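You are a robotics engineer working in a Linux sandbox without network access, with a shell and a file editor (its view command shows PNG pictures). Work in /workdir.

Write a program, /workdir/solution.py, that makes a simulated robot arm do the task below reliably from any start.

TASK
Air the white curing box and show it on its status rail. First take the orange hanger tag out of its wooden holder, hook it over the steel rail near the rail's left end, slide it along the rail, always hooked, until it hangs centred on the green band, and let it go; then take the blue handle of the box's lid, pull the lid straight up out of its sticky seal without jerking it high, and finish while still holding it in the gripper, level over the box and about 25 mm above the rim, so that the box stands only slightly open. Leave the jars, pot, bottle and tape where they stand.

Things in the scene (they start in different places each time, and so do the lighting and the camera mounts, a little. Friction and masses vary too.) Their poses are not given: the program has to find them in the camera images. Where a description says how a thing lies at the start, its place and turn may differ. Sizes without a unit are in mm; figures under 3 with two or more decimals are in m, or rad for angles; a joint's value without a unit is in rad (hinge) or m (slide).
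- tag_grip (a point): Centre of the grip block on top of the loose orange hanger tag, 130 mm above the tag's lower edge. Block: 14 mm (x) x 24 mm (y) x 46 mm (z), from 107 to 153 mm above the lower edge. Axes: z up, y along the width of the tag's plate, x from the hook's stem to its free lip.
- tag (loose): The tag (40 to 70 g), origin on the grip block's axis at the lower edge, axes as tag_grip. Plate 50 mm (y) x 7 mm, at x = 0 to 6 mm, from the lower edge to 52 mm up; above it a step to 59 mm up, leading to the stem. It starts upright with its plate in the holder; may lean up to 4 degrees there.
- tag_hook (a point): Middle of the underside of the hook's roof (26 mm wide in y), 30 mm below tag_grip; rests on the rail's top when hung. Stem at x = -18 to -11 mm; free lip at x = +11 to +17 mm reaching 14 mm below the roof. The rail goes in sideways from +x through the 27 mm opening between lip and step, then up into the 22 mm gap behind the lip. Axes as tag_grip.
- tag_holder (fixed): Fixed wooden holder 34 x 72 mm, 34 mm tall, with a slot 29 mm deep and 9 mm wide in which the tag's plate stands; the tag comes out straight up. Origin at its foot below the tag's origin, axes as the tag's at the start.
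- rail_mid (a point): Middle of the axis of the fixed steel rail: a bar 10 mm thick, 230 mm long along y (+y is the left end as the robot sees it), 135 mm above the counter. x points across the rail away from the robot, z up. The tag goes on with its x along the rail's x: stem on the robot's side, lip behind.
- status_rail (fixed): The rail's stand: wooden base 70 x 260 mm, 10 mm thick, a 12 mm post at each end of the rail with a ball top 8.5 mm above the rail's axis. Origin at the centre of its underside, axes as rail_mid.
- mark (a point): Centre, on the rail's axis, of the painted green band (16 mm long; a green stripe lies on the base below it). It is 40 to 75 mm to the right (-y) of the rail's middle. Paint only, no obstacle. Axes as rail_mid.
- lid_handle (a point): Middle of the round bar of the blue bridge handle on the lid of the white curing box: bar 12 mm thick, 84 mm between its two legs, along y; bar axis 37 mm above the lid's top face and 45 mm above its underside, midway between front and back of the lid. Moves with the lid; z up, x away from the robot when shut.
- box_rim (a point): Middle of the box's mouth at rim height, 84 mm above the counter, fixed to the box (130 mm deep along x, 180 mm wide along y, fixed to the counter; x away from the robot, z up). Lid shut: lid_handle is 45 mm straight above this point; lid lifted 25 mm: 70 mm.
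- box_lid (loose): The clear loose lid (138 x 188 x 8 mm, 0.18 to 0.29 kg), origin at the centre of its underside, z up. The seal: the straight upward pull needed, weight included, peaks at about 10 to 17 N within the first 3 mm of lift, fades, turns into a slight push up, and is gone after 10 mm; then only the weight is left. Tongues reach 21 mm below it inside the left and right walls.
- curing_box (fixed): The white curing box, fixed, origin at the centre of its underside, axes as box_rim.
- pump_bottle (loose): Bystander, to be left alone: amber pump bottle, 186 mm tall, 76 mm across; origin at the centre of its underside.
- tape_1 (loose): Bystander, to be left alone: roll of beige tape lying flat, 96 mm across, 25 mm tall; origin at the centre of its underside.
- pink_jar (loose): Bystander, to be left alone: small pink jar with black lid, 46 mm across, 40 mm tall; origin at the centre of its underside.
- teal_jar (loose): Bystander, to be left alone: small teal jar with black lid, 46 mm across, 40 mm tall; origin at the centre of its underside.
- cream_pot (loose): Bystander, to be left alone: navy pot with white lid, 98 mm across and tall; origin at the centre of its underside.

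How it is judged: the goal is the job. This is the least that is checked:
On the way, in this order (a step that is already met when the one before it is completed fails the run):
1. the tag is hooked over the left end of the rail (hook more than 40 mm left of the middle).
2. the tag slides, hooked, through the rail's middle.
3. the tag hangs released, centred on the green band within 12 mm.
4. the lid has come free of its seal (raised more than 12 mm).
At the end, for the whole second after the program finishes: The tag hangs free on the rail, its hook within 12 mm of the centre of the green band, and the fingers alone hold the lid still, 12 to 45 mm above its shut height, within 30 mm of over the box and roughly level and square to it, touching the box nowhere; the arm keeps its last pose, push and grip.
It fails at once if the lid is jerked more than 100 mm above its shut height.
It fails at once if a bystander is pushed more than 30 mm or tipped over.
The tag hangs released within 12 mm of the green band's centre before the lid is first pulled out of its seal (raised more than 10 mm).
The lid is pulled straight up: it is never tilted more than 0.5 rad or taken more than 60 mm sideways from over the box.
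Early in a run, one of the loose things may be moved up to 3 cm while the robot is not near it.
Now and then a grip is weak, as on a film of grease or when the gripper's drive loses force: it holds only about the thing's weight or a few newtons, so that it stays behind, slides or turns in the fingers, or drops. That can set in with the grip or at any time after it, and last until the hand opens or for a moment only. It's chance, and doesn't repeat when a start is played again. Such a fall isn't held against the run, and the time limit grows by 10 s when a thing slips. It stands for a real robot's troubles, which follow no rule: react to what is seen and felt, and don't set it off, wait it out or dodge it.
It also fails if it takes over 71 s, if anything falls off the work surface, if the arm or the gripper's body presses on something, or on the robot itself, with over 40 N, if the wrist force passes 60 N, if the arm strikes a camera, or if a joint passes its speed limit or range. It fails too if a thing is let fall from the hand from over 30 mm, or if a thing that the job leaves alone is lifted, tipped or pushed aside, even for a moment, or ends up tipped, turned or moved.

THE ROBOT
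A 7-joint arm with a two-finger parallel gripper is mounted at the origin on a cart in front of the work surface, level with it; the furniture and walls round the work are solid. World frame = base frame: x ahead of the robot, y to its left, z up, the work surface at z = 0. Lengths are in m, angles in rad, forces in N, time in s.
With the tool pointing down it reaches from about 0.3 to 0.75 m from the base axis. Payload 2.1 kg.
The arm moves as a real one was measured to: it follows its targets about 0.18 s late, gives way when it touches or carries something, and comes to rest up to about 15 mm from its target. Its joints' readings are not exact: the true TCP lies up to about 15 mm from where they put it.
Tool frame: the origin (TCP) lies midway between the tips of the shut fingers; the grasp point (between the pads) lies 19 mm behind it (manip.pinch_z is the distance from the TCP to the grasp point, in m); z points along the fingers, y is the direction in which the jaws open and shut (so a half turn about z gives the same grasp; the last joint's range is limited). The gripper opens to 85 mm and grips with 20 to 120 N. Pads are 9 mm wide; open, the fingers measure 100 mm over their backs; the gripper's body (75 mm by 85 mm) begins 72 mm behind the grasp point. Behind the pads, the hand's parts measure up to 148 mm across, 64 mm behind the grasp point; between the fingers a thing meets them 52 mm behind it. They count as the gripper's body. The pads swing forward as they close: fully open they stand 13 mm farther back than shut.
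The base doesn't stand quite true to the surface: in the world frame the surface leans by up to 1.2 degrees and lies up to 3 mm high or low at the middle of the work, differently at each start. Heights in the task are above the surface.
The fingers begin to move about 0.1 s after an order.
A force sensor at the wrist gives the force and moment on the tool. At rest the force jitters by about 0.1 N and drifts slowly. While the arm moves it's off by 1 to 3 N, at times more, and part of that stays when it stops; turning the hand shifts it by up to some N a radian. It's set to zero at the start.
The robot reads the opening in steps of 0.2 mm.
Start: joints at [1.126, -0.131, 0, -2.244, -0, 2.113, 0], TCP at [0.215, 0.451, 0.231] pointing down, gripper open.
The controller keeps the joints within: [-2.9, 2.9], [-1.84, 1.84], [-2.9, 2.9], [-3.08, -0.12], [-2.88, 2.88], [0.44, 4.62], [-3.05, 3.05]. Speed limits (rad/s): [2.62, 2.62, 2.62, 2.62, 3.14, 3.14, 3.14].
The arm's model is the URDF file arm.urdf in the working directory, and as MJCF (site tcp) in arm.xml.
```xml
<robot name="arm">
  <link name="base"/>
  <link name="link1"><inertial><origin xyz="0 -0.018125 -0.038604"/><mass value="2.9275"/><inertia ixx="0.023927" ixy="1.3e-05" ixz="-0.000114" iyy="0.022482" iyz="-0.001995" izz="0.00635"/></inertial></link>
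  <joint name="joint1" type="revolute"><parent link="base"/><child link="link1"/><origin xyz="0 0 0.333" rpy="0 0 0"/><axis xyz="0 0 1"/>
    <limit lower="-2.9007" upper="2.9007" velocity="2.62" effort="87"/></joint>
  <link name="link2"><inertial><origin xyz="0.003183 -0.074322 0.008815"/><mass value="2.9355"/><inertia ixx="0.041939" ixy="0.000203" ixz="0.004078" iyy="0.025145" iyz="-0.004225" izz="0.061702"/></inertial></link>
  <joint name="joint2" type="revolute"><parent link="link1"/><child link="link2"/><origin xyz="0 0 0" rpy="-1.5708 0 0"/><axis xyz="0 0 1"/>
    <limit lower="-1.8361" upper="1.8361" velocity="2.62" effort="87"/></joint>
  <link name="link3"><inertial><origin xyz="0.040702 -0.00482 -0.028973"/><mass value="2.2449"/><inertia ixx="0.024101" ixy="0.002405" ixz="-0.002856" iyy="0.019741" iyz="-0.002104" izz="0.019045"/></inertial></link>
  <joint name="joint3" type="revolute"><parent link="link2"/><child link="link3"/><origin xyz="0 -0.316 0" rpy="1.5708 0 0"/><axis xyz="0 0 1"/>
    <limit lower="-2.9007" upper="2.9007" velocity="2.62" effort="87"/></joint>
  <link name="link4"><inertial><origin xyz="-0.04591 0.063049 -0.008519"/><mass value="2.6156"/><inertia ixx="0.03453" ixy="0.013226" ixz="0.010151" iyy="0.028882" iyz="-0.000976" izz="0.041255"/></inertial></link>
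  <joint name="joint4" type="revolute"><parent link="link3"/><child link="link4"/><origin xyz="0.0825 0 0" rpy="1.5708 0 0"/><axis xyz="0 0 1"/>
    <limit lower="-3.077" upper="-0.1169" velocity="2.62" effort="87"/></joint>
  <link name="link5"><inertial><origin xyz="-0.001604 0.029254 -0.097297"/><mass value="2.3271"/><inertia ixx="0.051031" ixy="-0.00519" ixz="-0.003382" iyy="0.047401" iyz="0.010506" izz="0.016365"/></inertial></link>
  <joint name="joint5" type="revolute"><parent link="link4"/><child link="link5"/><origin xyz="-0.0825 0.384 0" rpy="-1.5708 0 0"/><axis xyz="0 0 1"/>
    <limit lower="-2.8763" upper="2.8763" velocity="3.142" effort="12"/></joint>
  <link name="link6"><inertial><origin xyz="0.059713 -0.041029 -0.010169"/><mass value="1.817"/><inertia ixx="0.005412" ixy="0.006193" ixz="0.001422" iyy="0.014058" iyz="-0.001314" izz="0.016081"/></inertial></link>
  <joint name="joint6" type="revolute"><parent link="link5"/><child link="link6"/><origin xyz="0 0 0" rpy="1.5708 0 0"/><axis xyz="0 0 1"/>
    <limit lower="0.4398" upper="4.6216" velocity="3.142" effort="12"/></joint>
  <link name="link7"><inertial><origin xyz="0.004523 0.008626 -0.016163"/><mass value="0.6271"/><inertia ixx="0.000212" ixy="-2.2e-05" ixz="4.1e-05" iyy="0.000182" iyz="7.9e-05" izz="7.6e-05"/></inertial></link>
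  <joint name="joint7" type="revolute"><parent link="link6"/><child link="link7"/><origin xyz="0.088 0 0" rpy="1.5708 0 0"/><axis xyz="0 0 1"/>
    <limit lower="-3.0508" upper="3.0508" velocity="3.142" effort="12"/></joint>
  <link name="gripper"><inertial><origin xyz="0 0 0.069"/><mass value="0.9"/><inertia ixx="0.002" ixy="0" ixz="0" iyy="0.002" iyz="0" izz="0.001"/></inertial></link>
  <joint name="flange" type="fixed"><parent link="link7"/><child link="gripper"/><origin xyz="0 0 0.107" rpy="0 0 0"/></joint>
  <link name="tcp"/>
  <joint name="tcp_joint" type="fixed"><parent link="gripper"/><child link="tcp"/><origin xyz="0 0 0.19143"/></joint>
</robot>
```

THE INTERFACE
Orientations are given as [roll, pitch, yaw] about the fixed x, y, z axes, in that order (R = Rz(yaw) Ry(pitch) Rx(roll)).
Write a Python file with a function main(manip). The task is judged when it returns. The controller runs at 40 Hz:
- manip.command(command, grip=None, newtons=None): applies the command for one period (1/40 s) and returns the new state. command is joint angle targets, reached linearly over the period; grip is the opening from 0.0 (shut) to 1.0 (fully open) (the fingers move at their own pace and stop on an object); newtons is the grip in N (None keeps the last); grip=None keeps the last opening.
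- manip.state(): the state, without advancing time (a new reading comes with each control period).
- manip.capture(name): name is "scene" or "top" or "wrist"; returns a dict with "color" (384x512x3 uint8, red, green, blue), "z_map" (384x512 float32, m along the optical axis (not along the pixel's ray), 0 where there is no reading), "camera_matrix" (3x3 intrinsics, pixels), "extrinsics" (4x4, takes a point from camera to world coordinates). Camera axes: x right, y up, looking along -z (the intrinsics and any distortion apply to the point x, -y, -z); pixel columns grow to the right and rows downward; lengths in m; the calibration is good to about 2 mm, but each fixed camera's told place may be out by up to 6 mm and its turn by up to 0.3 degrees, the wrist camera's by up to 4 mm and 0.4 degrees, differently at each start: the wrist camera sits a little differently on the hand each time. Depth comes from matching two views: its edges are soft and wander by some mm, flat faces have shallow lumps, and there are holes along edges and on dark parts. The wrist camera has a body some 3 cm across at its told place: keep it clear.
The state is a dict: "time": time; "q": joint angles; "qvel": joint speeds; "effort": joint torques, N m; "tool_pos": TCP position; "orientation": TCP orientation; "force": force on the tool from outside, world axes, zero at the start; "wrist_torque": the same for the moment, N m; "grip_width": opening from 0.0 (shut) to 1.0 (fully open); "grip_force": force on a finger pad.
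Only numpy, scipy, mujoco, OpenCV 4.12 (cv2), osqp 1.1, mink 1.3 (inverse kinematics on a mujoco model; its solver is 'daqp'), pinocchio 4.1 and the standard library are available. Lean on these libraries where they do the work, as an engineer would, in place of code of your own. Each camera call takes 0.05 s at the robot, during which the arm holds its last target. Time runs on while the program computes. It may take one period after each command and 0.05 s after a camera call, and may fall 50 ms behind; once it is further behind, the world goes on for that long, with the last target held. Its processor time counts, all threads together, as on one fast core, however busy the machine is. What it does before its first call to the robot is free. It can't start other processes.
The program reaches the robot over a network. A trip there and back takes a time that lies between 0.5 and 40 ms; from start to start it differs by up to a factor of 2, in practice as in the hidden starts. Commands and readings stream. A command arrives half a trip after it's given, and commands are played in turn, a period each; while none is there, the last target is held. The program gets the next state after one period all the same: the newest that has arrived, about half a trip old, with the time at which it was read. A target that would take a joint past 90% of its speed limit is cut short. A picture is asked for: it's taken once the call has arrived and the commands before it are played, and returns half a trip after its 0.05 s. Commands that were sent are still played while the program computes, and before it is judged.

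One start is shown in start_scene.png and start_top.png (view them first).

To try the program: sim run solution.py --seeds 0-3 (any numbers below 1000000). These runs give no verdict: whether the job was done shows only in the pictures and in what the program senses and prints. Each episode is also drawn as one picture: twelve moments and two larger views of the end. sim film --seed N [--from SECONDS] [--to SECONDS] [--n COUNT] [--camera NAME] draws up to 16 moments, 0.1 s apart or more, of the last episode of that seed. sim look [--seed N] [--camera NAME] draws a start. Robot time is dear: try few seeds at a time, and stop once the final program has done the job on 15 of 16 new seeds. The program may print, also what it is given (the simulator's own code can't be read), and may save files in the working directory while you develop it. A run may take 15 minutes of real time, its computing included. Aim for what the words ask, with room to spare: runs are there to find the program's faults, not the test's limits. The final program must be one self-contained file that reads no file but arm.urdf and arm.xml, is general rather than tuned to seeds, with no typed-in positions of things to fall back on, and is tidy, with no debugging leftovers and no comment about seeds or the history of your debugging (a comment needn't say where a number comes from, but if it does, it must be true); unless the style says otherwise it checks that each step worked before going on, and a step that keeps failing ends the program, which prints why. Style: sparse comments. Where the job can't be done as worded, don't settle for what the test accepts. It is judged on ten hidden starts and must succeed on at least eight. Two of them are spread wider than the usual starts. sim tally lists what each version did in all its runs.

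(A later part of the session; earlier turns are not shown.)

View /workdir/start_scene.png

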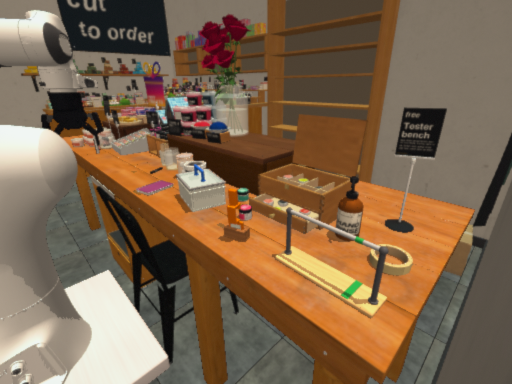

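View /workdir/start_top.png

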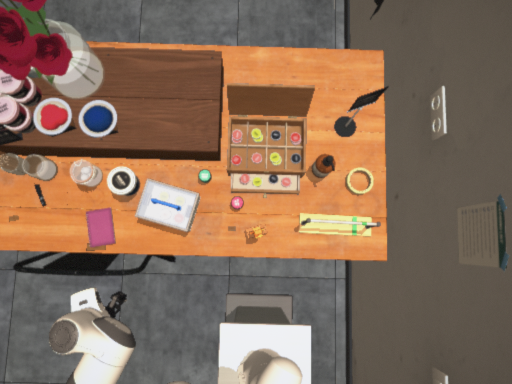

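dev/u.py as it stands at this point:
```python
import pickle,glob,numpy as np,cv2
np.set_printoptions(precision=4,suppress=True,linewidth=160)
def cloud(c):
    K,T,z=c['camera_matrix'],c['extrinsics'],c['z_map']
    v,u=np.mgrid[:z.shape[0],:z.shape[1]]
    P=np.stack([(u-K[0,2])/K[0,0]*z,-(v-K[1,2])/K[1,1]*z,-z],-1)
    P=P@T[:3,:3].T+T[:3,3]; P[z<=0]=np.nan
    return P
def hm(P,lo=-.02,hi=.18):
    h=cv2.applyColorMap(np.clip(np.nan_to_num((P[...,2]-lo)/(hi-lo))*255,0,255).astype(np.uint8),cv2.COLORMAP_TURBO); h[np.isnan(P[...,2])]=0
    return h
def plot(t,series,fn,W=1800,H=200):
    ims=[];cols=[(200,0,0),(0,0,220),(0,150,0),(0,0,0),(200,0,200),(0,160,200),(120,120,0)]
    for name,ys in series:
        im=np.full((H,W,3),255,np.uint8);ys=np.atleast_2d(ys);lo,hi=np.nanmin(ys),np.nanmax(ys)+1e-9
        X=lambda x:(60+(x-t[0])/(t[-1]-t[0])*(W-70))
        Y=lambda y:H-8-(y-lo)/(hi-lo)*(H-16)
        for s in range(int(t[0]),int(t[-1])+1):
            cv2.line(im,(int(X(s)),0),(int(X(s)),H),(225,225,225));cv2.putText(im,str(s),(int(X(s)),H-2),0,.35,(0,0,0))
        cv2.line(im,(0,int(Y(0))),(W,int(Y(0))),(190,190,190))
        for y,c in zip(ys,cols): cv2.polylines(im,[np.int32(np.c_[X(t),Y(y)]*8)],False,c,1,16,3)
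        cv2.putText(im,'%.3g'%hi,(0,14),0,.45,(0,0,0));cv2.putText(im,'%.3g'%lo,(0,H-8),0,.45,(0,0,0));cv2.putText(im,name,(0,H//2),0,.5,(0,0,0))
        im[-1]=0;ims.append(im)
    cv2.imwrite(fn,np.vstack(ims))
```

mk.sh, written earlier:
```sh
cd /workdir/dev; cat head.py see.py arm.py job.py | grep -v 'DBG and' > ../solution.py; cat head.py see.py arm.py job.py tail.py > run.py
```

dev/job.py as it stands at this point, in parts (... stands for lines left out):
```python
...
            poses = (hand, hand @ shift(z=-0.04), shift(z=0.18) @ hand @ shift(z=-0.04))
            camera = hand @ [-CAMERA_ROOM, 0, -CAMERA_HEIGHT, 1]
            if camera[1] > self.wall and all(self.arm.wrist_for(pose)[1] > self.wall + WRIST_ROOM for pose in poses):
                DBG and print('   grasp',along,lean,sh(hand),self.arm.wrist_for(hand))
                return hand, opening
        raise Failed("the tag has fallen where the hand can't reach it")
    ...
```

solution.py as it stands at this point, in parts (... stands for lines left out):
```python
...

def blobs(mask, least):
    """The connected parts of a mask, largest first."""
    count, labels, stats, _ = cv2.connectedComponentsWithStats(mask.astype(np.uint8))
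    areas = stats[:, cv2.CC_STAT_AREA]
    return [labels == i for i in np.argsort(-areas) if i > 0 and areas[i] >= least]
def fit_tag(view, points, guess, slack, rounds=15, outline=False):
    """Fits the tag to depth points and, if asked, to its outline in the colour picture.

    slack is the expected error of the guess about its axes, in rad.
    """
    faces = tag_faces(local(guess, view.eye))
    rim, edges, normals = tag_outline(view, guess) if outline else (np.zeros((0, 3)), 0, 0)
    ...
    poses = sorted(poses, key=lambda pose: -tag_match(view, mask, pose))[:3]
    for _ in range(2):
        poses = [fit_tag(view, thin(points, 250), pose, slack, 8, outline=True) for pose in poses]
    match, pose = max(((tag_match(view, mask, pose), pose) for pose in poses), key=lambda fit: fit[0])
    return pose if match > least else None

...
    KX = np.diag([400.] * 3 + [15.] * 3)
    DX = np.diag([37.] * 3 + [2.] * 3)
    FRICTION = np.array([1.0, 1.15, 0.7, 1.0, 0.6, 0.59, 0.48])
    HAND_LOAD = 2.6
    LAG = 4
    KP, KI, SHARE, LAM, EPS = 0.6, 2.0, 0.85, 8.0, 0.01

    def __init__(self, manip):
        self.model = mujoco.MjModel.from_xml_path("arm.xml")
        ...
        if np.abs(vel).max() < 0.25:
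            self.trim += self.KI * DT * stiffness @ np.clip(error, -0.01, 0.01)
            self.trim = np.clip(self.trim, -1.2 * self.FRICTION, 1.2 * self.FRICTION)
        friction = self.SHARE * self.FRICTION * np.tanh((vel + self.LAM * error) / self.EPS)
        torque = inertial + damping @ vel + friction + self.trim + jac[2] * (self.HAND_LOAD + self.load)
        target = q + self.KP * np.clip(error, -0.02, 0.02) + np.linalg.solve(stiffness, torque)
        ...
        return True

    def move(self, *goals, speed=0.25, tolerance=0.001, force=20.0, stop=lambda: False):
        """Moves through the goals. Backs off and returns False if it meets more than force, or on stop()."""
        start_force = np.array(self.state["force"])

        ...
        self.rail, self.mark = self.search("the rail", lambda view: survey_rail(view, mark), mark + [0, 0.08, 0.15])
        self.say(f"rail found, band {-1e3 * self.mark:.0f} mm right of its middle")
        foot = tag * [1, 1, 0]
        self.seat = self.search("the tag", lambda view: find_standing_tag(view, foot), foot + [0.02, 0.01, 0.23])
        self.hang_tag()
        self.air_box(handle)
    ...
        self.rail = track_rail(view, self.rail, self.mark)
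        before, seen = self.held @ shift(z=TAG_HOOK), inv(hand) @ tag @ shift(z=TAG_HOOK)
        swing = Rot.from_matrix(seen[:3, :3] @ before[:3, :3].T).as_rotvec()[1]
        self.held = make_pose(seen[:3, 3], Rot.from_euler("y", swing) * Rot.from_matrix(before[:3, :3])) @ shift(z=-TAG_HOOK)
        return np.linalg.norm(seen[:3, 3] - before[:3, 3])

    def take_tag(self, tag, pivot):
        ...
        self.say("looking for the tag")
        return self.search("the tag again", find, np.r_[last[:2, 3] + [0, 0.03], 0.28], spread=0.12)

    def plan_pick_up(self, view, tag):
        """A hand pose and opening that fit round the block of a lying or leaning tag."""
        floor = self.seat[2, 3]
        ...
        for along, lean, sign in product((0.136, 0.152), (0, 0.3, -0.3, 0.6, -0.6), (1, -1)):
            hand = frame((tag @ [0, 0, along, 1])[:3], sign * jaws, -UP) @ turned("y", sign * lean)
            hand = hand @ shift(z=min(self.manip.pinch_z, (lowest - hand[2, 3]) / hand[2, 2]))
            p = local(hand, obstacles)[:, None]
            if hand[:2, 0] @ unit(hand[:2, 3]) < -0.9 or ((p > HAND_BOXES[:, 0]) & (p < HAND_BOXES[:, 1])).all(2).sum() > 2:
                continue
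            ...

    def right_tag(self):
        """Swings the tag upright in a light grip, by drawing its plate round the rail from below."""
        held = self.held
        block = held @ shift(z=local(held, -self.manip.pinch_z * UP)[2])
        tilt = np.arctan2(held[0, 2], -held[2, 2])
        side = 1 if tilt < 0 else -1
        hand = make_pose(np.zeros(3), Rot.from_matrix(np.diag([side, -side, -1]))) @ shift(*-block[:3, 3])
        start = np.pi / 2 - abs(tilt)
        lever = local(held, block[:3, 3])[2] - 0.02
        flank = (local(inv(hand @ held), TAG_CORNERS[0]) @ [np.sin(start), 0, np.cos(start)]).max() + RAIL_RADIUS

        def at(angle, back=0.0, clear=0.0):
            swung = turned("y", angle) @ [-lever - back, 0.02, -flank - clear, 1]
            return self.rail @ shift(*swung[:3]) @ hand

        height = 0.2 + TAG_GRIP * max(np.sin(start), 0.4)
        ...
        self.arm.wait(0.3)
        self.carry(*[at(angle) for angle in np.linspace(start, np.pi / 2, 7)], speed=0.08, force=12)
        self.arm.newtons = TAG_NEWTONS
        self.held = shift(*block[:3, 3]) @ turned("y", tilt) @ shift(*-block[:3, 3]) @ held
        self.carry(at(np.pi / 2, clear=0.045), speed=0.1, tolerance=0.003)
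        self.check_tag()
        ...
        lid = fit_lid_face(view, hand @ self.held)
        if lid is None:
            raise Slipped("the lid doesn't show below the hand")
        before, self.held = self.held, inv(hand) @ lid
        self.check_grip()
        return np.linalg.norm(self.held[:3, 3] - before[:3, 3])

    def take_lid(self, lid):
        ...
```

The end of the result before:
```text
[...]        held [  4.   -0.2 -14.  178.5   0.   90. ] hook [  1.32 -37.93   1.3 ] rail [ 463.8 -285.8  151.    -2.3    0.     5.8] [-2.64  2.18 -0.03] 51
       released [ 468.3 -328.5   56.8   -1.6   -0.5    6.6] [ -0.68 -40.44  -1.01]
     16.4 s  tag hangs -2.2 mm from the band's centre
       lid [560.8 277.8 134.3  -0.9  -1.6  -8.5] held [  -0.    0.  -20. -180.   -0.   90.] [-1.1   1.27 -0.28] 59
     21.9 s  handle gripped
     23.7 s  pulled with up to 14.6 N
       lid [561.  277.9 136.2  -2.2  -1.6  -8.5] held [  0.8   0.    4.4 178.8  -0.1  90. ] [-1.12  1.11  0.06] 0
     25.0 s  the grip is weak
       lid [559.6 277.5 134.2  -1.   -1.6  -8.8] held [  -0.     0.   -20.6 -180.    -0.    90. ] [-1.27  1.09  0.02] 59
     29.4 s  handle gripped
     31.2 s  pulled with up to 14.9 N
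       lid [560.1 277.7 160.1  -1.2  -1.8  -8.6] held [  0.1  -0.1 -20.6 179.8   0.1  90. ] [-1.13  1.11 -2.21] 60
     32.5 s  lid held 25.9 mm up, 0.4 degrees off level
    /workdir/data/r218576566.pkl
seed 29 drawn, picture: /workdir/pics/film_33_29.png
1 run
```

```bash
cd /workdir/dev; python3 - <<'E'
from u import *
cv2.imwrite('t.png',np.hstack([cv2.resize(pickle.load(open('../data/r%s.pkl'%f,'rb'))[0][-1][1]['color'][...,::-1],None,fx=1.5,fy=1.5) for f in('218542357','218465627')]))
E
```

View /workdir/dev/t.png

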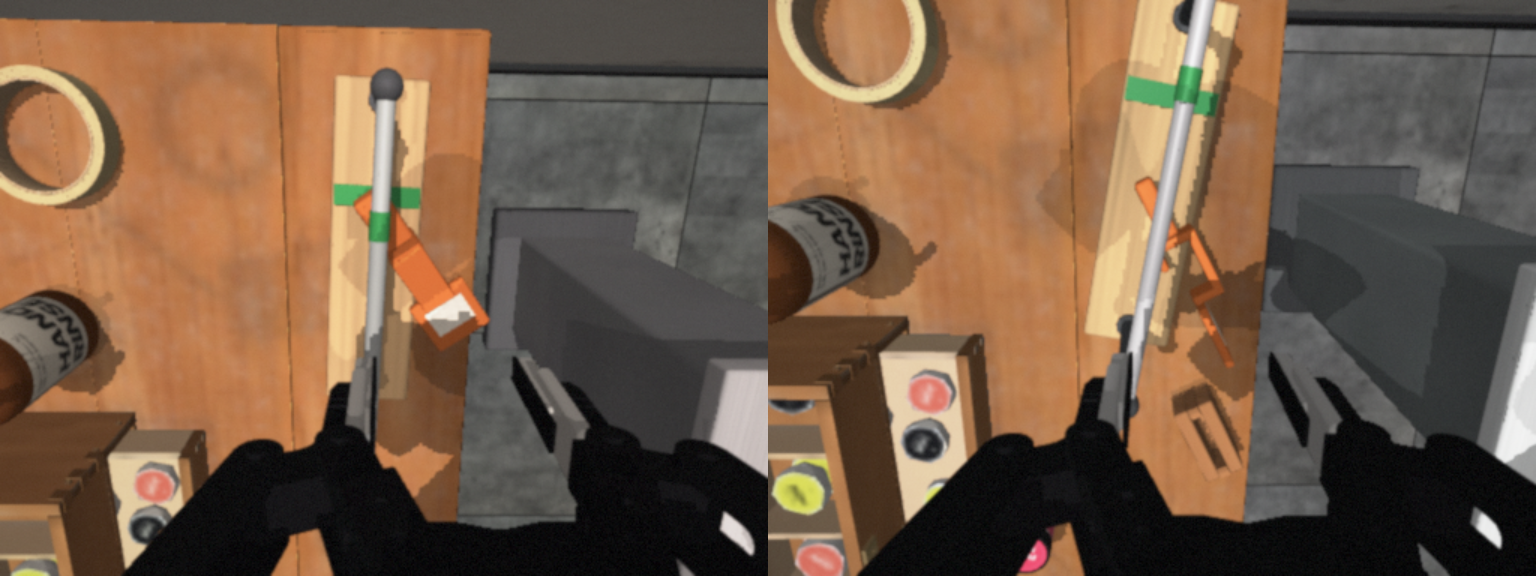

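```bash
cd /workdir/dev; python3 - <<'E'
def rep(s,a,b):
    assert s.count(a)==1,(s.count(a),a);return s.replace(a,b)
s=open('job.py').read()
a=s.index("            p = local(hand, obstacles)");b=s.index("                DBG and print('   grasp'")
s=s[:a]+'''            way_in = [hand] + [shift(z=z) @ hand @ shift(z=-0.04) for z in (0.04, 0.08, 0.16)]
            within_wrist_range = hand[:2, 0] @ unit(hand[:2, 3]) > -0.9
            if within_wrist_range and all(self.has_room(pose, obstacles) for pose in way_in):
'''+s[b:]
s=rep(s,"    def plan_pick_up",'''    def has_room(self, hand, obstacles):
        p = local(hand, obstacles)[:, None]
        return (((p > HAND_BOXES[:, 0]) & (p < HAND_BOXES[:, 1])).all(axis=2).sum() < 3
                and (hand @ [-CAMERA_ROOM, 0, -CAMERA_HEIGHT, 1])[1] > self.wall
                and self.arm.wrist_for(hand)[1] > self.wall + WRIST_ROOM)

    def plan_pick_up''')
s=rep(s,"foot + [0.02, 0.01, 0.23]","foot + [0.01, -0.005, 0.23]")
s=rep(s,'''        held = self.held
        block = held @ shift(z=local(held, -self.manip.pinch_z * UP)[2])
        tilt =''','''        held = self.held
        pivot_height = local(held, -self.manip.pinch_z * UP)[2]
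        pivot = shift(*(held @ [0, 0, pivot_height, 1])[:3])
        tilt =''')
s=rep(s,"@ shift(*-block[:3, 3])\n        start","@ inv(pivot)\n        start")
s=rep(s,"lever = local(held, block[:3, 3])[2] - 0.02","lever = pivot_height - 0.02")
s=rep(s,'shift(*block[:3, 3]) @ turned("y", tilt) @ shift(*-block[:3, 3]) @ held','pivot @ turned("y", tilt) @ inv(pivot) @ held')
s=rep(s,'''        def at(angle, back=0.0, clear=0.0):
''','''        def at(angle, back=0.0, clear=0.0):
            """The hand pose at which the plate, sloping down at this angle, touches the rail."""
''')
s=rep(s,'''        self.held = make_pose(seen[:3, 3], Rot.from_euler("y", swing) * Rot.from_matrix(before[:3, :3])) @ shift(z=-TAG_HOOK)
''','''        rotation = Rot.from_euler("y", swing) * Rot.from_matrix(before[:3, :3])
        self.held = make_pose(seen[:3, 3], rotation) @ shift(z=-TAG_HOOK)
''')
open('job.py','w').write(s)
s=open('arm.py').read()
s=rep(s,'''    HAND_LOAD = 2.6
    LAG = 4
    KP, KI, SHARE, LAM, EPS = 0.6, 2.0, 0.85, 8.0, 0.01
''','''    HAND_LOAD = 2.6  # N that the servo doesn't allow for
    LAG = 4  # periods from a command to its reading
    KP, KI = 0.6, 2.0
''')
s=rep(s,"self.SHARE * self.FRICTION * np.tanh((vel + self.LAM * error) / self.EPS)","0.85 * self.FRICTION * np.tanh((vel + 8 * error) / 0.01)")
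s=rep(s,"Backs off and returns False if it meets more than force, or on stop().","Gives way and returns False if it meets more than force, or on stop().")
open('arm.py','w').write(s)
s=open('see.py').read()
s=rep(s,"count, labels, stats, _ =","_, labels, stats, _ =")
s=rep(s,'''about its axes, in rad.
    """''','''about its axes, in rad.
    """''')
s=rep(s,'''    match, pose = max(''','''    match, pose = max(''')
open('see.py','w').write(s)
E
sh mk.sh; cat ../solution.py; awk 'length>120' ../solution.py | wc -l
```

```text
"""Hangs the tag on the green band of the rail, then holds the curing box's lid slightly open.

The fixed cameras give rough places. Everything fine is measured with the wrist camera,
including the pose of what the hand holds, so that the errors of the joint readings and
of the camera's mount cancel. Poses are 4x4 matrices.
"""
from collections import deque
from itertools import product

import cv2
import mink
import mujoco
import numpy as np
from scipy.ndimage import map_coordinates
from scipy.optimize import least_squares
from scipy.spatial.transform import Rotation as Rot

DT = 1 / 40
MAX_OPENING, READY_WIDTH = 0.085, 0.048
UP = np.array([0.0, 0.0, 1.0])
PIXELS = np.dstack([*np.meshgrid(range(512), range(384)), np.ones((384, 512))]).astype(np.float32)
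TRAVEL_Z = 0.26
CAMERA_HEIGHT, CAMERA_ROOM, WRIST_ROOM = 0.17, 0.135, 0.145
TRIES = 4

# The tag as boxes (low corner, high corner): plate, step, stem, roof, lip, grip block.
TAG_BOXES = 1e-3 * np.array([
    [[-0.5, -25, 0], [6.5, 25, 52]],
    [[-18, -13, 52], [6.5, 13, 59]],
    [[-18, -13, 59], [-11, 13, 100]],
    [[-18, -13, 100], [17, 13, 107]],
    [[11, -13, 86], [17, 13, 100]],
    [[-7, -12, 107], [7, 12, 153]]])
TAG_CORNERS = np.array([[box[side, range(3)] for side in product((0, 1), repeat=3)] for box in TAG_BOXES])
TAG_OPENING, TAG_HOOK, TAG_GRIP, TAG_TOP = 0.0725, 0.100, 0.130, 0.153
RAIL_RADIUS, RAIL_HALF, RAIL_HEIGHT, BALL_RADIUS = 0.005, 0.115, 0.135, 0.0085
HOOK_ON_Y, STANDOFF, SLIDE_GAP = 0.072, 0.036, 0.001
TAG_NEWTONS, TAG_WEIGHT = 50.0, 0.55
HANDLE_OVER_LID, HANDLE_HEIGHT = 0.037, 0.129
LID_NEWTONS, LID_WEIGHT, LID_LIFT = 60.0, 2.3, 0.026

# Hand pointing down a thing's z axis, jaws along its x, camera on its right.
HAND_DOWN = np.array([[0.0, 1, 0, 0], [1, 0, 0, 0], [0, 0, -1, 0], [0, 0, 0, 1]])
# Room that the half-open hand and its camera need on their way in, as boxes in the tool frame.
HAND_BOXES = 1e-3 * np.array([
    [[-12, -36, -70], [12, 36, 2]],
    [[-22, -55, -90], [22, 55, -40]],
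    [[-26, -74, -400], [26, 74, -75]],
    [[-48, -50, -400], [48, 50, -85]],
    [[-115, -55, -400], [0, 55, -145]]])


class Failed(Exception):
    """A step cannot be completed."""


def make_pose(position, rotation=Rot.identity()):
    pose = np.eye(4)
    pose[:3, :3], pose[:3, 3] = rotation.as_matrix(), position
    return pose


def shift(x=0.0, y=0.0, z=0.0):
    return make_pose([x, y, z])


def turned(axis, angle):
    return make_pose(np.zeros(3), Rot.from_euler(axis, angle))


def upright(position, yaw):
    return make_pose(position, Rot.from_euler("z", yaw))


def frame(position, y_axis, z_axis):
    """Pose with the given y axis and its z as near to z_axis as that allows."""
    y, x = unit(y_axis), unit(np.cross(y_axis, z_axis))
    return make_pose(position, Rot.from_matrix(np.c_[x, y, np.cross(x, y)]))


def unit(vector):
    return vector / np.linalg.norm(vector)


def yaw_of(pose):
    return np.arctan2(-pose[0, 1], pose[1, 1])


def inv(pose):
    return np.linalg.inv(pose)


def local(pose, points):
    return (points - pose[:3, 3]) @ pose[:3, :3]


def turn_between(a, b):
    return Rot.from_matrix(a[:3, :3].T @ b[:3, :3]).as_rotvec()


def main_axis(points):
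    """Direction of greatest spread, pointing to the robot's left."""
    axis = np.linalg.eigh(np.cov(points.T))[1][:, -1]
    return axis if axis[1] > 0 else -axis


def thin(points, count):
    return points[::len(points) // count + 1]


class View:
    """One picture as world points and colour masks."""

    def __init__(self, shot):
        self.k, self.camera, depth = shot["camera_matrix"], shot["extrinsics"], shot["z_map"]
        self.eye = self.camera[:3, 3]
        self.rays = cv2.transform(PIXELS, self.camera[:3, :3] @ np.diag([1, -1, -1]) @ inv(self.k))
        self.points = cv2.transform(self.rays * depth[..., None], np.c_[np.eye(3), self.eye])
        self.depth, self.valid = depth, depth > 0
        filled = np.where(self.valid, depth, cv2.medianBlur(depth, 5))
        self.smooth = self.valid & (cv2.morphologyEx(filled, cv2.MORPH_GRADIENT, np.ones((3, 3))) < 0.008)
        hue, self.sat, self.val = cv2.split(cv2.cvtColor(shot["color"], cv2.COLOR_RGB2HSV))
        self.warm = (hue > 4) & (hue < 35) & (self.sat > 70) & (self.val > 35)
        self.orange = self.warm & (hue < 24) & (self.sat > 135)
        self.green = (hue > 48) & (hue < 74) & (self.sat > 95) & (self.val > 35)
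        self.blue = (hue > 98) & (hue < 122) & (self.sat > 115) & (self.val > 40)
        self.grey = (self.sat < 85) & (self.val > 30)

    def project(self, points):
        p = (local(self.camera, points) * [1, -1, -1]) @ self.k.T
        return p[..., :2] / p[..., 2:]

    def within(self, pose, low, high):
        p = cv2.transform(self.points, inv(pose)[:3])
        return self.valid & (cv2.inRange(p, np.array(low, float), np.array(high, float)) > 0)

    def in_reach(self, low, high):
        x, y, z = np.moveaxis(self.points, -1, 0)
        return self.valid & (x > 0.2) & (np.hypot(x, y) < 0.82) & (z > low) & (z < high)


def blobs(mask, least):
    """The connected parts of a mask, largest first."""
    _, labels, stats, _ = cv2.connectedComponentsWithStats(mask.astype(np.uint8))
    areas = stats[:, cv2.CC_STAT_AREA]
    return [labels == i for i in np.argsort(-areas) if i > 0 and areas[i] >= least]


def grow(mask, size):
    return cv2.dilate(mask.astype(np.uint8), np.ones((size, size))) > 0


def sample(image, pixels):
    return map_coordinates(image, [pixels[..., 1], pixels[..., 0]], float, order=1)


def spot_tag(scene):
    """Rough place of the standing tag: the tallest slim thing of pure orange."""
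    mask = scene.orange & (scene.sat > 195) & scene.in_reach(0.045, 0.18)
    best, place = 0.0, None
    for blob in blobs(mask, 25):
        points = scene.points[blob]
        centre = np.median(points, axis=0)
        slim = points[np.linalg.norm(points[:, :2] - centre[:2], axis=1) < 0.03]
        score = len(np.unique(np.round(slim[:, 2] / 0.005))) * (scene.sat[blob].mean() - 190)
        if score > best:
            best, place = score, centre
    return place


def spot_mark(views):
    """Rough place of the green band, from the band or from the stripe below it."""
    for view in views:
        for low, high in ((0.1, 0.16), (-0.03, 0.03)):
            for blob in blobs(view.green & view.in_reach(low, high), 12):
                x, y, _ = np.median(view.points[blob], axis=0)
                return np.array([x, y, RAIL_HEIGHT])
    return None


def spot_handle(views):
    """Rough place of the handle: blue, with the white lid round it."""
    for view in views:
        lid = view.grey & (view.val > 90) & view.in_reach(0.06, 0.15)
        for blob in blobs(view.blue & grow(lid, 9), 20):
            if np.mean(lid[grow(blob, 11) & ~blob]) > 0.3:
                ray = view.rays[blob].mean(axis=0)
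                return view.eye + ray * (HANDLE_HEIGHT - view.eye[2]) / ray[2]
    return None


def spot_wall(top, place):
    """The y at which tall things begin to the right of a place."""
    y = top.points[top.within(make_pose(place), [-0.2, -1, 0.1], [0.1, -0.03, 0.5]), 1]
    return np.percentile(y, 75) if len(y) > 200 else -np.inf


def tag_faces(eye):
    """The faces of the tag's boxes that look towards a point in the tag's frame, as flat boxes."""
    faces = []
    for box in TAG_BOXES:
        for axis in range(3):
            for side, sign in ((0, -1), (1, 1)):
                if sign * (eye[axis] - box[side, axis]) > 0:
                    face = box.copy()
                    face[:, axis] = box[side, axis]
                    faces.append(face)
    return np.array(faces)


def tag_outline(view, pose):
    """Points on the tag's outline, with the pixel and normal of the colour edge next to each."""
    pixels = view.project(local(inv(pose), TAG_CORNERS)).astype(np.float32)
    shape = np.zeros(view.valid.shape, np.uint8)
    points, normals = [], []
    for box, pixel in zip(TAG_CORNERS, pixels):
        hull = cv2.convexHull(pixel, returnPoints=False).ravel()
        cv2.fillConvexPoly(shape, np.int32(pixel[hull] * 16), 1, shift=4)
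        for a, b in zip(hull, np.roll(hull, -1)):
            du, dv = pixel[b] - pixel[a]
            for share in np.arange(2, np.hypot(du, dv) - 1, 2) / np.hypot(du, dv):
                points.append(box[a] + share * (box[b] - box[a]))
                normals.append(unit(np.array([dv, -du])))
    points, normals = np.reshape(points, (-1, 3)), np.reshape(normals, (-1, 2))
    steps = np.arange(-4.5, 4.6, 0.5)
    lines = view.project(local(inv(pose), points))[:, None] + steps[:, None] * normals[:, None]
    profile = sample(cv2.GaussianBlur(view.sat.astype(np.float32), (0, 0), 0.9), lines)
    drop = profile[:, :-2] - profile[:, 2:]
    keep = ((sample(shape, lines[:, -4:]).max(axis=1) < 0.1) & (drop.max(axis=1) > 3)
            & (sample(view.warm.astype(np.uint8), lines).min(axis=1) > 0.5))
    edges = lines[np.arange(len(lines)), drop.argmax(axis=1) + 1]
    return points[keep], edges[keep], normals[keep]


def fit_tag(view, points, guess, slack, rounds=15, outline=False):
    """Fits the tag to depth points and, if asked, to its outline in the colour picture.

    slack is the expected error of the guess about its axes, in rad.
    """
    faces = tag_faces(local(guess, view.eye))
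    rim, edges, normals = tag_outline(view, guess) if outline else (np.zeros((0, 3)), 0, 0)
    count = len(points) + len(rim)

    def pose_of(x):
        return guess @ make_pose(x[:3] + TAG_HOOK * UP, Rot.from_rotvec(x[3:])) @ shift(z=-TAG_HOOK)

    def distances(pose):
        p = local(pose, points)[:, None]
        gap = p - np.clip(p, faces[:, 0], faces[:, 1])
        return np.sqrt(np.einsum("nfi,nfi->nf", gap, gap).min(axis=1))

    def residuals(x):
        pose = pose_of(x)
        off_edge = ((view.project(local(inv(pose), rim)) - edges) * normals).sum(axis=1)
        return np.r_[distances(pose) / 0.002, off_edge, x[3:] / slack]

    def cauchy_on_data(z):
        rho = np.array([np.log1p(z), 1 / (1 + z), -1 / (1 + z) ** 2])
        rho[0, count:], rho[1, count:], rho[2, count:] = z[count:], 1, 0
        return rho

    return pose_of(least_squares(residuals, np.zeros(6), loss=cauchy_on_data, max_nfev=rounds,
                                 x_scale=np.repeat([0.005, 0.1], 3), ftol=1e-3).x)


def tag_match(view, mask, pose):
    """How well the depth that the tag would give agrees with the picture, from 0 to 1."""
    near = grow(mask, 15) & view.smooth & view.warm
    rays, seen = view.rays[near] @ pose[:3, :3], view.depth[near]
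    cuts = (TAG_BOXES - local(pose, view.eye)) / rays[:, None, None]
    enter, leave = cuts.min(axis=2).max(axis=2), cuts.max(axis=2).min(axis=2)
    expected = np.where(enter < leave, enter, np.inf).min(axis=1)
    counts = mask[near] | (expected < seen)
    return np.mean(np.exp(-((expected - seen)[counts] / 0.005) ** 2))


def best_tag(view, mask, guesses, slack, least=0.78):
    """Refines the guesses that fit best. None if the masked points aren't the tag."""
    points = view.points[mask]
    if len(points) < 150:
        return None
    poses = [fit_tag(view, thin(points, 120), guess, slack, 8) for guess in guesses]
    poses = sorted(poses, key=lambda pose: -tag_match(view, mask, pose))[:3]
    for _ in range(2):
        poses = [fit_tag(view, thin(points, 250), pose, slack, 8, outline=True) for pose in poses]
    match, pose = max(((tag_match(view, mask, pose), pose) for pose in poses), key=lambda fit: fit[0])
    return pose if match > least else None


def find_standing_tag(view, near):
    """The tag, roughly upright, with its lower edge within some cm of a point."""
    mask = view.orange & view.smooth & view.within(make_pose(near), [-0.06, -0.06, 0.05], [0.06, 0.06, 0.19])
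    points = view.points[mask]
    if len(points) < 150:
        return None
    top = np.median(points[points[:, 2] > np.percentile(points[:, 2], 98) - 0.004], axis=0)
    mask &= view.within(make_pose(top), [-0.04, -0.04, -0.115], [0.04, 0.04, 0.01])
    return best_tag(view, mask, [upright(top - TAG_TOP * UP, k * np.pi / 4) for k in range(8)], 0.1)


def find_fallen_tag(view):
    """The tag in any pose on the counter."""
    wood = view.orange & view.smooth & view.in_reach(-0.025, 0.035)
    if wood.sum() < 2000:
        return None
    counter = fit_plane(thin(view.points[wood], 1000))
    raised = view.within(counter, [-2, -2, 0.004], [2, 2, 0.2]) & view.in_reach(-0.03, 0.22)
    mask = raised & view.orange & view.smooth & (cv2.medianBlur(view.sat, 3) > np.median(view.sat[wood]) + 6)
    for blob in blobs(grow(mask, 5), 400)[:6]:
        points = view.points[blob & mask]
        if len(points) < 150:
            continue
        axis, centre = main_axis(points), points.mean(axis=0)
        ends = np.percentile((points - centre) @ axis, [1, 99])
        if not 0.07 < np.ptp(ends) < 0.175:
            continue
        across = np.cross(view.eye - centre, axis)
        guesses = [frame(centre + end * axis, across, sign * axis) @ turned("z", k * np.pi / 2) @ shift(z=-TAG_TOP)
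                   for end, sign in zip(ends, (-1, 1)) for k in range(4)]
        pose = best_tag(view, blob & mask, guesses, 0.2)
        if pose is not None:
            return pose
    return None


def track_tag(view, guess, floor, jaws=None, either_way=False):
    """The tag near where it is expected, or None. Between jaws it can only slide and turn about their axis."""
    axis = np.eye(3)[0] if jaws is None else guess[:3, :3].T @ jaws
    slack = 0.1 if jaws is None else 0.005 + 0.15 * np.abs(axis)
    reach = 0.06 - 0.025 * np.abs(axis[:2])
    mask = view.orange & view.smooth & view.within(guess, [*-reach, 0.035], [*reach, 0.165])
    mask &= view.points[..., 2] > floor + 0.005
    flipped = upright((guess @ [0, 0, TAG_GRIP, 1])[:3] - TAG_GRIP * UP, yaw_of(guess) + np.pi)
    pose = best_tag(view, mask, [guess, flipped] if either_way else [guess], slack)
    if pose is None or np.linalg.norm((pose - guess) @ [0, 0, TAG_HOOK, 1]) > 0.006:
        slipped = [shift(z=-drop) @ guess @ make_pose(TAG_GRIP * UP, Rot.from_rotvec(angle * axis)) @ shift(z=-TAG_GRIP)
                   for drop in (0.0, 0.02) for angle in (-0.35, 0.0, 0.35)]
        pose = best_tag(view, mask, slipped + ([] if pose is None else [pose]), slack, 0.78 if jaws is None else 0.65)
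    return pose


def fit_plane(points):
    """A frame on the plane through most of the points, straight above or below their origin."""
    design = np.c_[points[:, :2], np.ones(len(points))]
    a, b, c = least_squares(lambda w: design @ w - points[:, 2], [0, 0, np.median(points[:, 2])],
                            lambda w: design, loss="cauchy", f_scale=0.002).x
    return frame([0, 0, c], np.array([0, 1, b]), np.array([-a, -b, 1]))


def fit_bar(view, points, radius):
    """A point on the axis of a round bar seen from one side, and its direction."""
    keep = points
    for limit in (2.5 * radius, 1.6 * radius, 1.3 * radius):
< truncated lines 354-706 >
...led("the tag could not be hung on the band")

    @property
    def tag(self):
        return self.arm.pose @ self.held

    def hook_place(self, tag):
        """Where the hook is: across the rail, along it, and over its top."""
        return local(self.rail, (tag @ [0, 0, TAG_HOOK, 1])[:3]) - RAIL_RADIUS * UP

    def hand_for_hook(self, x, y, z):
        return self.rail @ shift(x, y, z + RAIL_RADIUS - TAG_HOOK) @ inv(self.held)

    def hooked(self, tag):
        x, y, z = self.hook_place(tag)
        return abs(x) < 0.009 and abs(y) < RAIL_HALF and -0.005 < z < 0.007 and tag[:3, 0] @ self.rail[:3, 0] > 0.8

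    def in_holder(self, tag):
        return np.linalg.norm(tag[:3, 3] - self.seat[:3, 3]) < 0.015 and tag[2, 2] > 0.98

    def carry(self, *goals, **options):
        """Moves with the tag. False if it met something."""
        arrived = self.arm.move(*goals, stop=lambda: self.arm.empty, **options)
        if self.arm.empty:
            raise Slipped("the tag has left the fingers")
        return arrived

    def check_tag(self):
        """Measures the held tag and the rail in one picture. Returns how far the tag has moved in the hand."""
        for _ in range(2):
            view, hand = self.look(), self.arm.pose
            tag = track_tag(view, hand @ self.held, self.seat[2, 3], jaws=hand[:3, 1])
            if tag is not None:
                break
        else:
            raise Slipped("the tag doesn't show between the fingers")
        self.rail = track_rail(view, self.rail, self.mark)
        before, seen = self.held @ shift(z=TAG_HOOK), inv(hand) @ tag @ shift(z=TAG_HOOK)
        swing = Rot.from_matrix(seen[:3, :3] @ before[:3, :3].T).as_rotvec()[1]
        rotation = Rot.from_euler("y", swing) * Rot.from_matrix(before[:3, :3])
        self.held = make_pose(seen[:3, 3], rotation) @ shift(z=-TAG_HOOK)
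        return np.linalg.norm(seen[:3, 3] - before[:3, 3])

    def take_tag(self, tag, pivot):
        """Grips the block from above. The pads set the tag upright about the height where it is supported."""
        grip = shift(z=TAG_GRIP + 0.004) @ turned("x", -self.lean) @ shift(z=-self.manip.pinch_z) @ HAND_DOWN

        def straightened(pose):
            return upright((pose @ [0, 0, pivot, 1])[:3] - pivot * UP, yaw_of(pose))

        self.arm.grip = READY_WIDTH / MAX_OPENING
        for _ in range(TRIES):
            self.go(shift(z=0.06) @ straightened(tag) @ grip, tolerance=0.002)
            closer = track_tag(self.look(), tag, self.seat[2, 3], either_way=self.in_holder(tag))
            before, tag = tag, tag if closer is None else closer
            if np.linalg.norm(turn_between(before, tag)) < 0.25:
                break
        self.held = inv(grip)
        self.grasp(straightened(tag) @ grip, TAG_NEWTONS, 0.019)
        self.check_tag()
        self.check_grip()
        self.arm.load = TAG_WEIGHT
        self.say("tag gripped")

    def draw_tag(self):
        """Lifts the tag part of the way out of its slot and checks that it follows."""
        if not self.carry(shift(z=0.016) @ self.arm.ref, speed=0.05, force=15, tolerance=0.003):
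            raise Slipped("the tag jams in its holder")
        if self.check_tag() > 0.003:
            raise Slipped("the tag stays behind in its holder")
        self.check_grip()

    def hook_on(self):
        """Takes the tag to the front of the rail, round or over it if need be, then onto it and down."""
        entry, past_post = TAG_HOOK - TAG_OPENING - RAIL_RADIUS, RAIL_HALF + 0.055
        x, y, z = self.hook_place(self.tag)
        if x < -STANDOFF:
            route = [shift(z=max(entry - z, 0)) @ self.arm.ref]
        elif y > RAIL_HALF + 0.02:
            route = [shift(z=entry - z) @ self.arm.ref]
            route += [self.hand_for_hook(x, past_post, entry)] if y < past_post else []
            route += [self.hand_for_hook(-STANDOFF - 0.008, past_post, entry)]
        else:
            route = [shift(z=0.125 - z) @ self.arm.ref, self.hand_for_hook(-STANDOFF, HOOK_ON_Y, 0.125)]
        if not self.carry(*route, self.hand_for_hook(-STANDOFF, HOOK_ON_Y, entry), speed=0.16, force=12, tolerance=0.002):
            raise Slipped("the tag met something on its way to the rail")
        for _ in range(TRIES):
            self.check_tag()
            if self.carry(self.hand_for_hook(-STANDOFF + 0.004, HOOK_ON_Y, entry),
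                          self.hand_for_hook(0, HOOK_ON_Y, entry), speed=0.05, force=6):
                self.check_tag()
                self.carry(self.hand_for_hook(0, HOOK_ON_Y, SLIDE_GAP), speed=0.035, force=6)
            self.check_tag()
            if self.hooked(self.tag):
                self.say("tag hooked")
                return
            self.say("the hook missed the rail")
            x = self.hook_place(self.tag)[0]
            self.carry(self.hand_for_hook(x, HOOK_ON_Y, entry), self.hand_for_hook(-STANDOFF, HOOK_ON_Y, entry), speed=0.05)
        raise Failed("the hook doesn't go onto the rail")

    def slide(self):
        """Slides the hooked tag to the band, with a stop for a look while the band still shows."""
        far = self.hook_place(self.tag)[1] > self.mark + 0.045
        for y in [self.mark + 0.035, self.mark] if far else [self.mark]:
            self.check_grip()
            if not self.carry(self.hand_for_hook(0, y, SLIDE_GAP), speed=0.07, force=10):
                raise Slipped("the tag sticks on the rail")
            if self.check_tag() > 0.004:
                raise Slipped("the tag has moved in the fingers")
            if not self.hooked(self.tag):
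                raise Slipped("the tag has come off the rail")

    def release_tag(self):
        """Lowers the tag onto what is below it, lets go and returns where it then is."""
        x, y, z = self.hook_place(self.tag)
        if self.arm.grip == 0 and not self.arm.empty:
            lowest = local(inv(self.tag), TAG_CORNERS)[..., 2].min()
            depth = z + 0.0005 if abs(x) < 0.009 and abs(y) < RAIL_HALF else lowest - self.seat[2, 3]
            self.arm.move(shift(z=-max(depth, 0)) @ self.arm.ref, speed=0.03, force=5, tolerance=0.002)
        last = self.tag
        self.back_away()
        view = self.look()
        self.rail = track_rail(view, self.rail, self.mark)
        hung = self.rail @ shift(0, y, RAIL_RADIUS - TAG_HOOK)
        for guess in (last, hung, self.seat):
            tag = track_tag(view, guess, self.seat[2, 3])
            if tag is not None and (self.hooked(tag) or self.in_holder(tag)):
                return tag

        def find(view):
            tag = find_standing_tag(view, hung[:3, 3])
            return find_fallen_tag(view) if tag is None else tag

        self.say("looking for the tag")
        return self.search("the tag again", find, np.r_[last[:2, 3] + [0, 0.03], 0.28], spread=0.12)

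    def has_room(self, hand, obstacles):
        p = local(hand, obstacles)[:, None]
        return (((p > HAND_BOXES[:, 0]) & (p < HAND_BOXES[:, 1])).all(axis=2).sum() < 3
                and (hand @ [-CAMERA_ROOM, 0, -CAMERA_HEIGHT, 1])[1] > self.wall
                and self.arm.wrist_for(hand)[1] > self.wall + WRIST_ROOM)

    def plan_pick_up(self, view, tag):
        """A hand pose and opening that fit round the block of a lying or leaning tag."""
        floor = self.seat[2, 3]
        itself = view.within(tag, [-0.023, -0.03, -0.01], [0.022, 0.03, 0.16])
        others = view.points[view.smooth & view.in_reach(floor + 0.012, 0.22) & ~itself]
        rail = local(inv(self.rail), np.linspace([0, -RAIL_HALF, 0], [0, RAIL_HALF, 0], 100))
        obstacles = np.r_[thin(others, 3000), rail, rail + RAIL_RADIUS * UP]
        jaws, opening = (tag[:3, 1], 0.04) if abs(tag[2, 1]) < 0.7 else (tag[:3, 0], 0.03)
        lowest = floor + abs(jaws[2]) * (opening / 2 + 0.006)
        for along, lean, sign in product((0.136, 0.152), (0, 0.3, -0.3, 0.6, -0.6), (1, -1)):
            hand = frame((tag @ [0, 0, along, 1])[:3], sign * jaws, -UP) @ turned("y", sign * lean)
            hand = hand @ shift(z=min(self.manip.pinch_z, (lowest - hand[2, 3]) / hand[2, 2]))
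            way_in = [hand] + [shift(z=z) @ hand @ shift(z=-0.04) for z in (0.04, 0.08, 0.16)]
            within_wrist_range = hand[:2, 0] @ unit(hand[:2, 3]) > -0.9
            if within_wrist_range and all(self.has_room(pose, obstacles) for pose in way_in):
                return hand, opening
        raise Failed("the tag has fallen where the hand can't reach it")

    def pick_up_tag(self, tag):
        """Grips a fallen tag across its block and takes it clear of the counter and the rail."""
        view = self.look_from(*(tag @ [0, 0, TAG_HOOK, 1])[:2], 0.24)
        closer = track_tag(view, tag, self.seat[2, 3])
        tag = tag if closer is None else closer
        hand, opening = self.plan_pick_up(view, tag)
        self.arm.grip = opening / MAX_OPENING
        self.go(*self.overhead(hand @ shift(z=-0.04), 0.23), speed=0.2, tolerance=0.002)
        self.held = inv(hand) @ tag
        self.grasp(hand, TAG_NEWTONS, 0.029)
        self.check_grip()
        self.say("fallen tag gripped")

        x, y, z = local(self.rail, local(inv(self.tag), TAG_CORNERS.reshape(-1, 3))).T
        aside = 0.0
        if np.abs(y).min() < RAIL_HALF + 0.03:
            aside = min(-0.025 - x.max(), 0) if local(self.rail, hand[:3, 3])[0] < 0 else max(0.025 - x.min(), 0)
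        raised = shift(z=np.clip(-0.02 - z.max(), 0.006, 0.045)) @ self.arm.ref
        if not self.carry(raised, shift(*aside * self.rail[:3, 0]) @ raised, speed=0.1, force=10, tolerance=0.003):
            raise Slipped("the fallen tag is caught")
        self.check_tag()
        self.check_grip()

    def right_tag(self):
        """Swings the tag upright in a light grip, by drawing its plate round the rail from below."""
        held = self.held
        pivot_height = local(held, -self.manip.pinch_z * UP)[2]
        pivot = shift(*(held @ [0, 0, pivot_height, 1])[:3])
        tilt = np.arctan2(held[0, 2], -held[2, 2])
        side = 1 if tilt < 0 else -1
        hand = make_pose(np.zeros(3), Rot.from_matrix(np.diag([side, -side, -1]))) @ inv(pivot)
        start = np.pi / 2 - abs(tilt)
        lever = pivot_height - 0.02
        flank = (local(inv(hand @ held), TAG_CORNERS[0]) @ [np.sin(start), 0, np.cos(start)]).max() + RAIL_RADIUS

        def at(angle, back=0.0, clear=0.0):
            """The hand pose at which the plate, sloping down at this angle, touches the rail."""
            swung = turned("y", angle) @ [-lever - back, 0.02, -flank - clear, 1]
            return self.rail @ shift(*swung[:3]) @ hand

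        height = 0.2 + TAG_GRIP * max(np.sin(start), 0.4)
        if abs(tilt) < 0.3:
            self.carry(*self.overhead(at(np.pi / 2, clear=0.045), height), speed=0.2, tolerance=0.003)
            return
        if not self.carry(*self.overhead(at(start, 0.05, 0.012), height), at(start, 0, 0.012), speed=0.2, force=12):
            raise Slipped("the tag met something on its way to the rail")
        self.arm.newtons = 20.0
        self.arm.wait(0.3)
        self.carry(*[at(angle) for angle in np.linspace(start, np.pi / 2, 7)], speed=0.08, force=12)
        self.arm.newtons = TAG_NEWTONS
        self.held = pivot @ turned("y", tilt) @ inv(pivot) @ held
        self.carry(at(np.pi / 2, clear=0.045), speed=0.1, tolerance=0.003)
        self.check_tag()
        self.say("tag upright again")

    # The lid

    def air_box(self, near):
        shut = None
        for _ in range(TRIES + 1):
            lid = None if shut is None else find_lid(self.look(), near)
            if lid is None:
                lid = self.search("the lid's handle", lambda view: find_lid(view, near), near + [0, -0.02, 0.1])
            near = lid[:3, 3]
            try:
                lid = self.take_lid(lid)
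                shut = lid if shut is None else shut
                self.break_seal(shut)
                self.hold_lid(shut @ shift(z=LID_LIFT))
                return
            except Slipped as why:
                self.say(why)
                self.put_lid_down(shut)
        raise Failed("the lid could not be held open")

    def check_lid(self):
        """Measures the held lid. Returns how far it has moved in the hand."""
        view, hand = self.look(), self.arm.pose
        lid = fit_lid_face(view, hand @ self.held)
        if lid is None:
            raise Slipped("the lid doesn't show below the hand")
        before, self.held = self.held, inv(hand) @ lid
        self.check_grip()
        return np.linalg.norm(self.held[:3, 3] - before[:3, 3])

    def take_lid(self, lid):
        grip = shift(z=-self.manip.pinch_z - 0.002) @ HAND_DOWN
        self.go(lid @ shift(y=-0.01, z=0.05) @ grip, tolerance=0.002)
        closer = find_lid(self.look(), lid[:3, 3])
        self.held = inv(grip)
        self.grasp((lid if closer is None else closer) @ grip, LID_NEWTONS, 0.017)
        self.check_lid()
        self.say("handle gripped")
        return self.arm.pose @ self.held

    def break_seal(self, shut):
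        """Raises the pull steadily, and cuts it to the lid's weight as soon as the lid comes."""
        arm, start = self.arm, self.arm.ref
        rest, peak = arm.state["force"][2], 0.0
        while not arm.weak:
            arm.load += 12 * DT
            arm.step(feedback=False)
            pull = rest - arm.state["force"][2]
            peak = max(peak, pull)
            if arm.pose[2, 3] - start[2, 3] > 0.007 or pull < peak - 3 or arm.load > 35:
                break
        arm.load = LID_WEIGHT
        self.check_grip()
        self.say(f"pulled with up to {peak:.1f} N")
        arm.anchor(shift(z=max(shut[2, 3] + 0.018 - (start @ self.held)[2, 3], 0)) @ start)
        arm.wait(0.4, feedback=False)
        arm.anchor()

    def hold_lid(self, goal):
        """Levels the lid at its goal, and makes sure that it stays there."""
        slid = 0.0
        for _ in range(TRIES):
            self.arm.move(goal @ inv(self.held), speed=0.03, stop=lambda: self.arm.weak)
            self.arm.wait(0.3, feedback=False)
            crept = self.check_lid()
            slid += crept
            if slid > 0.008:
                raise Slipped("the handle slides in the fingers")
            lid = self.arm.pose @ self.held
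            error, tilt = local(goal, lid[:3, 3]), np.linalg.norm(turn_between(goal, lid))
            if crept < 0.0012 and np.linalg.norm(error) < 0.002 and tilt < 0.015:
                self.say(f"lid held {1e3 * (LID_LIFT + error[2]):.1f} mm up, {np.degrees(tilt):.1f} degrees off level")
                return
        raise Slipped("the lid doesn't stay level")

    def put_lid_down(self, shut):
        if shut is not None and not self.arm.empty:
            self.arm.move(shut @ inv(self.held), speed=0.02, force=6, tolerance=0.004)
        self.back_away()


def main(manip):
    try:
        Job(manip).run()
    except Failed as why:
        print(f"Stopped: {why}.")
3
```

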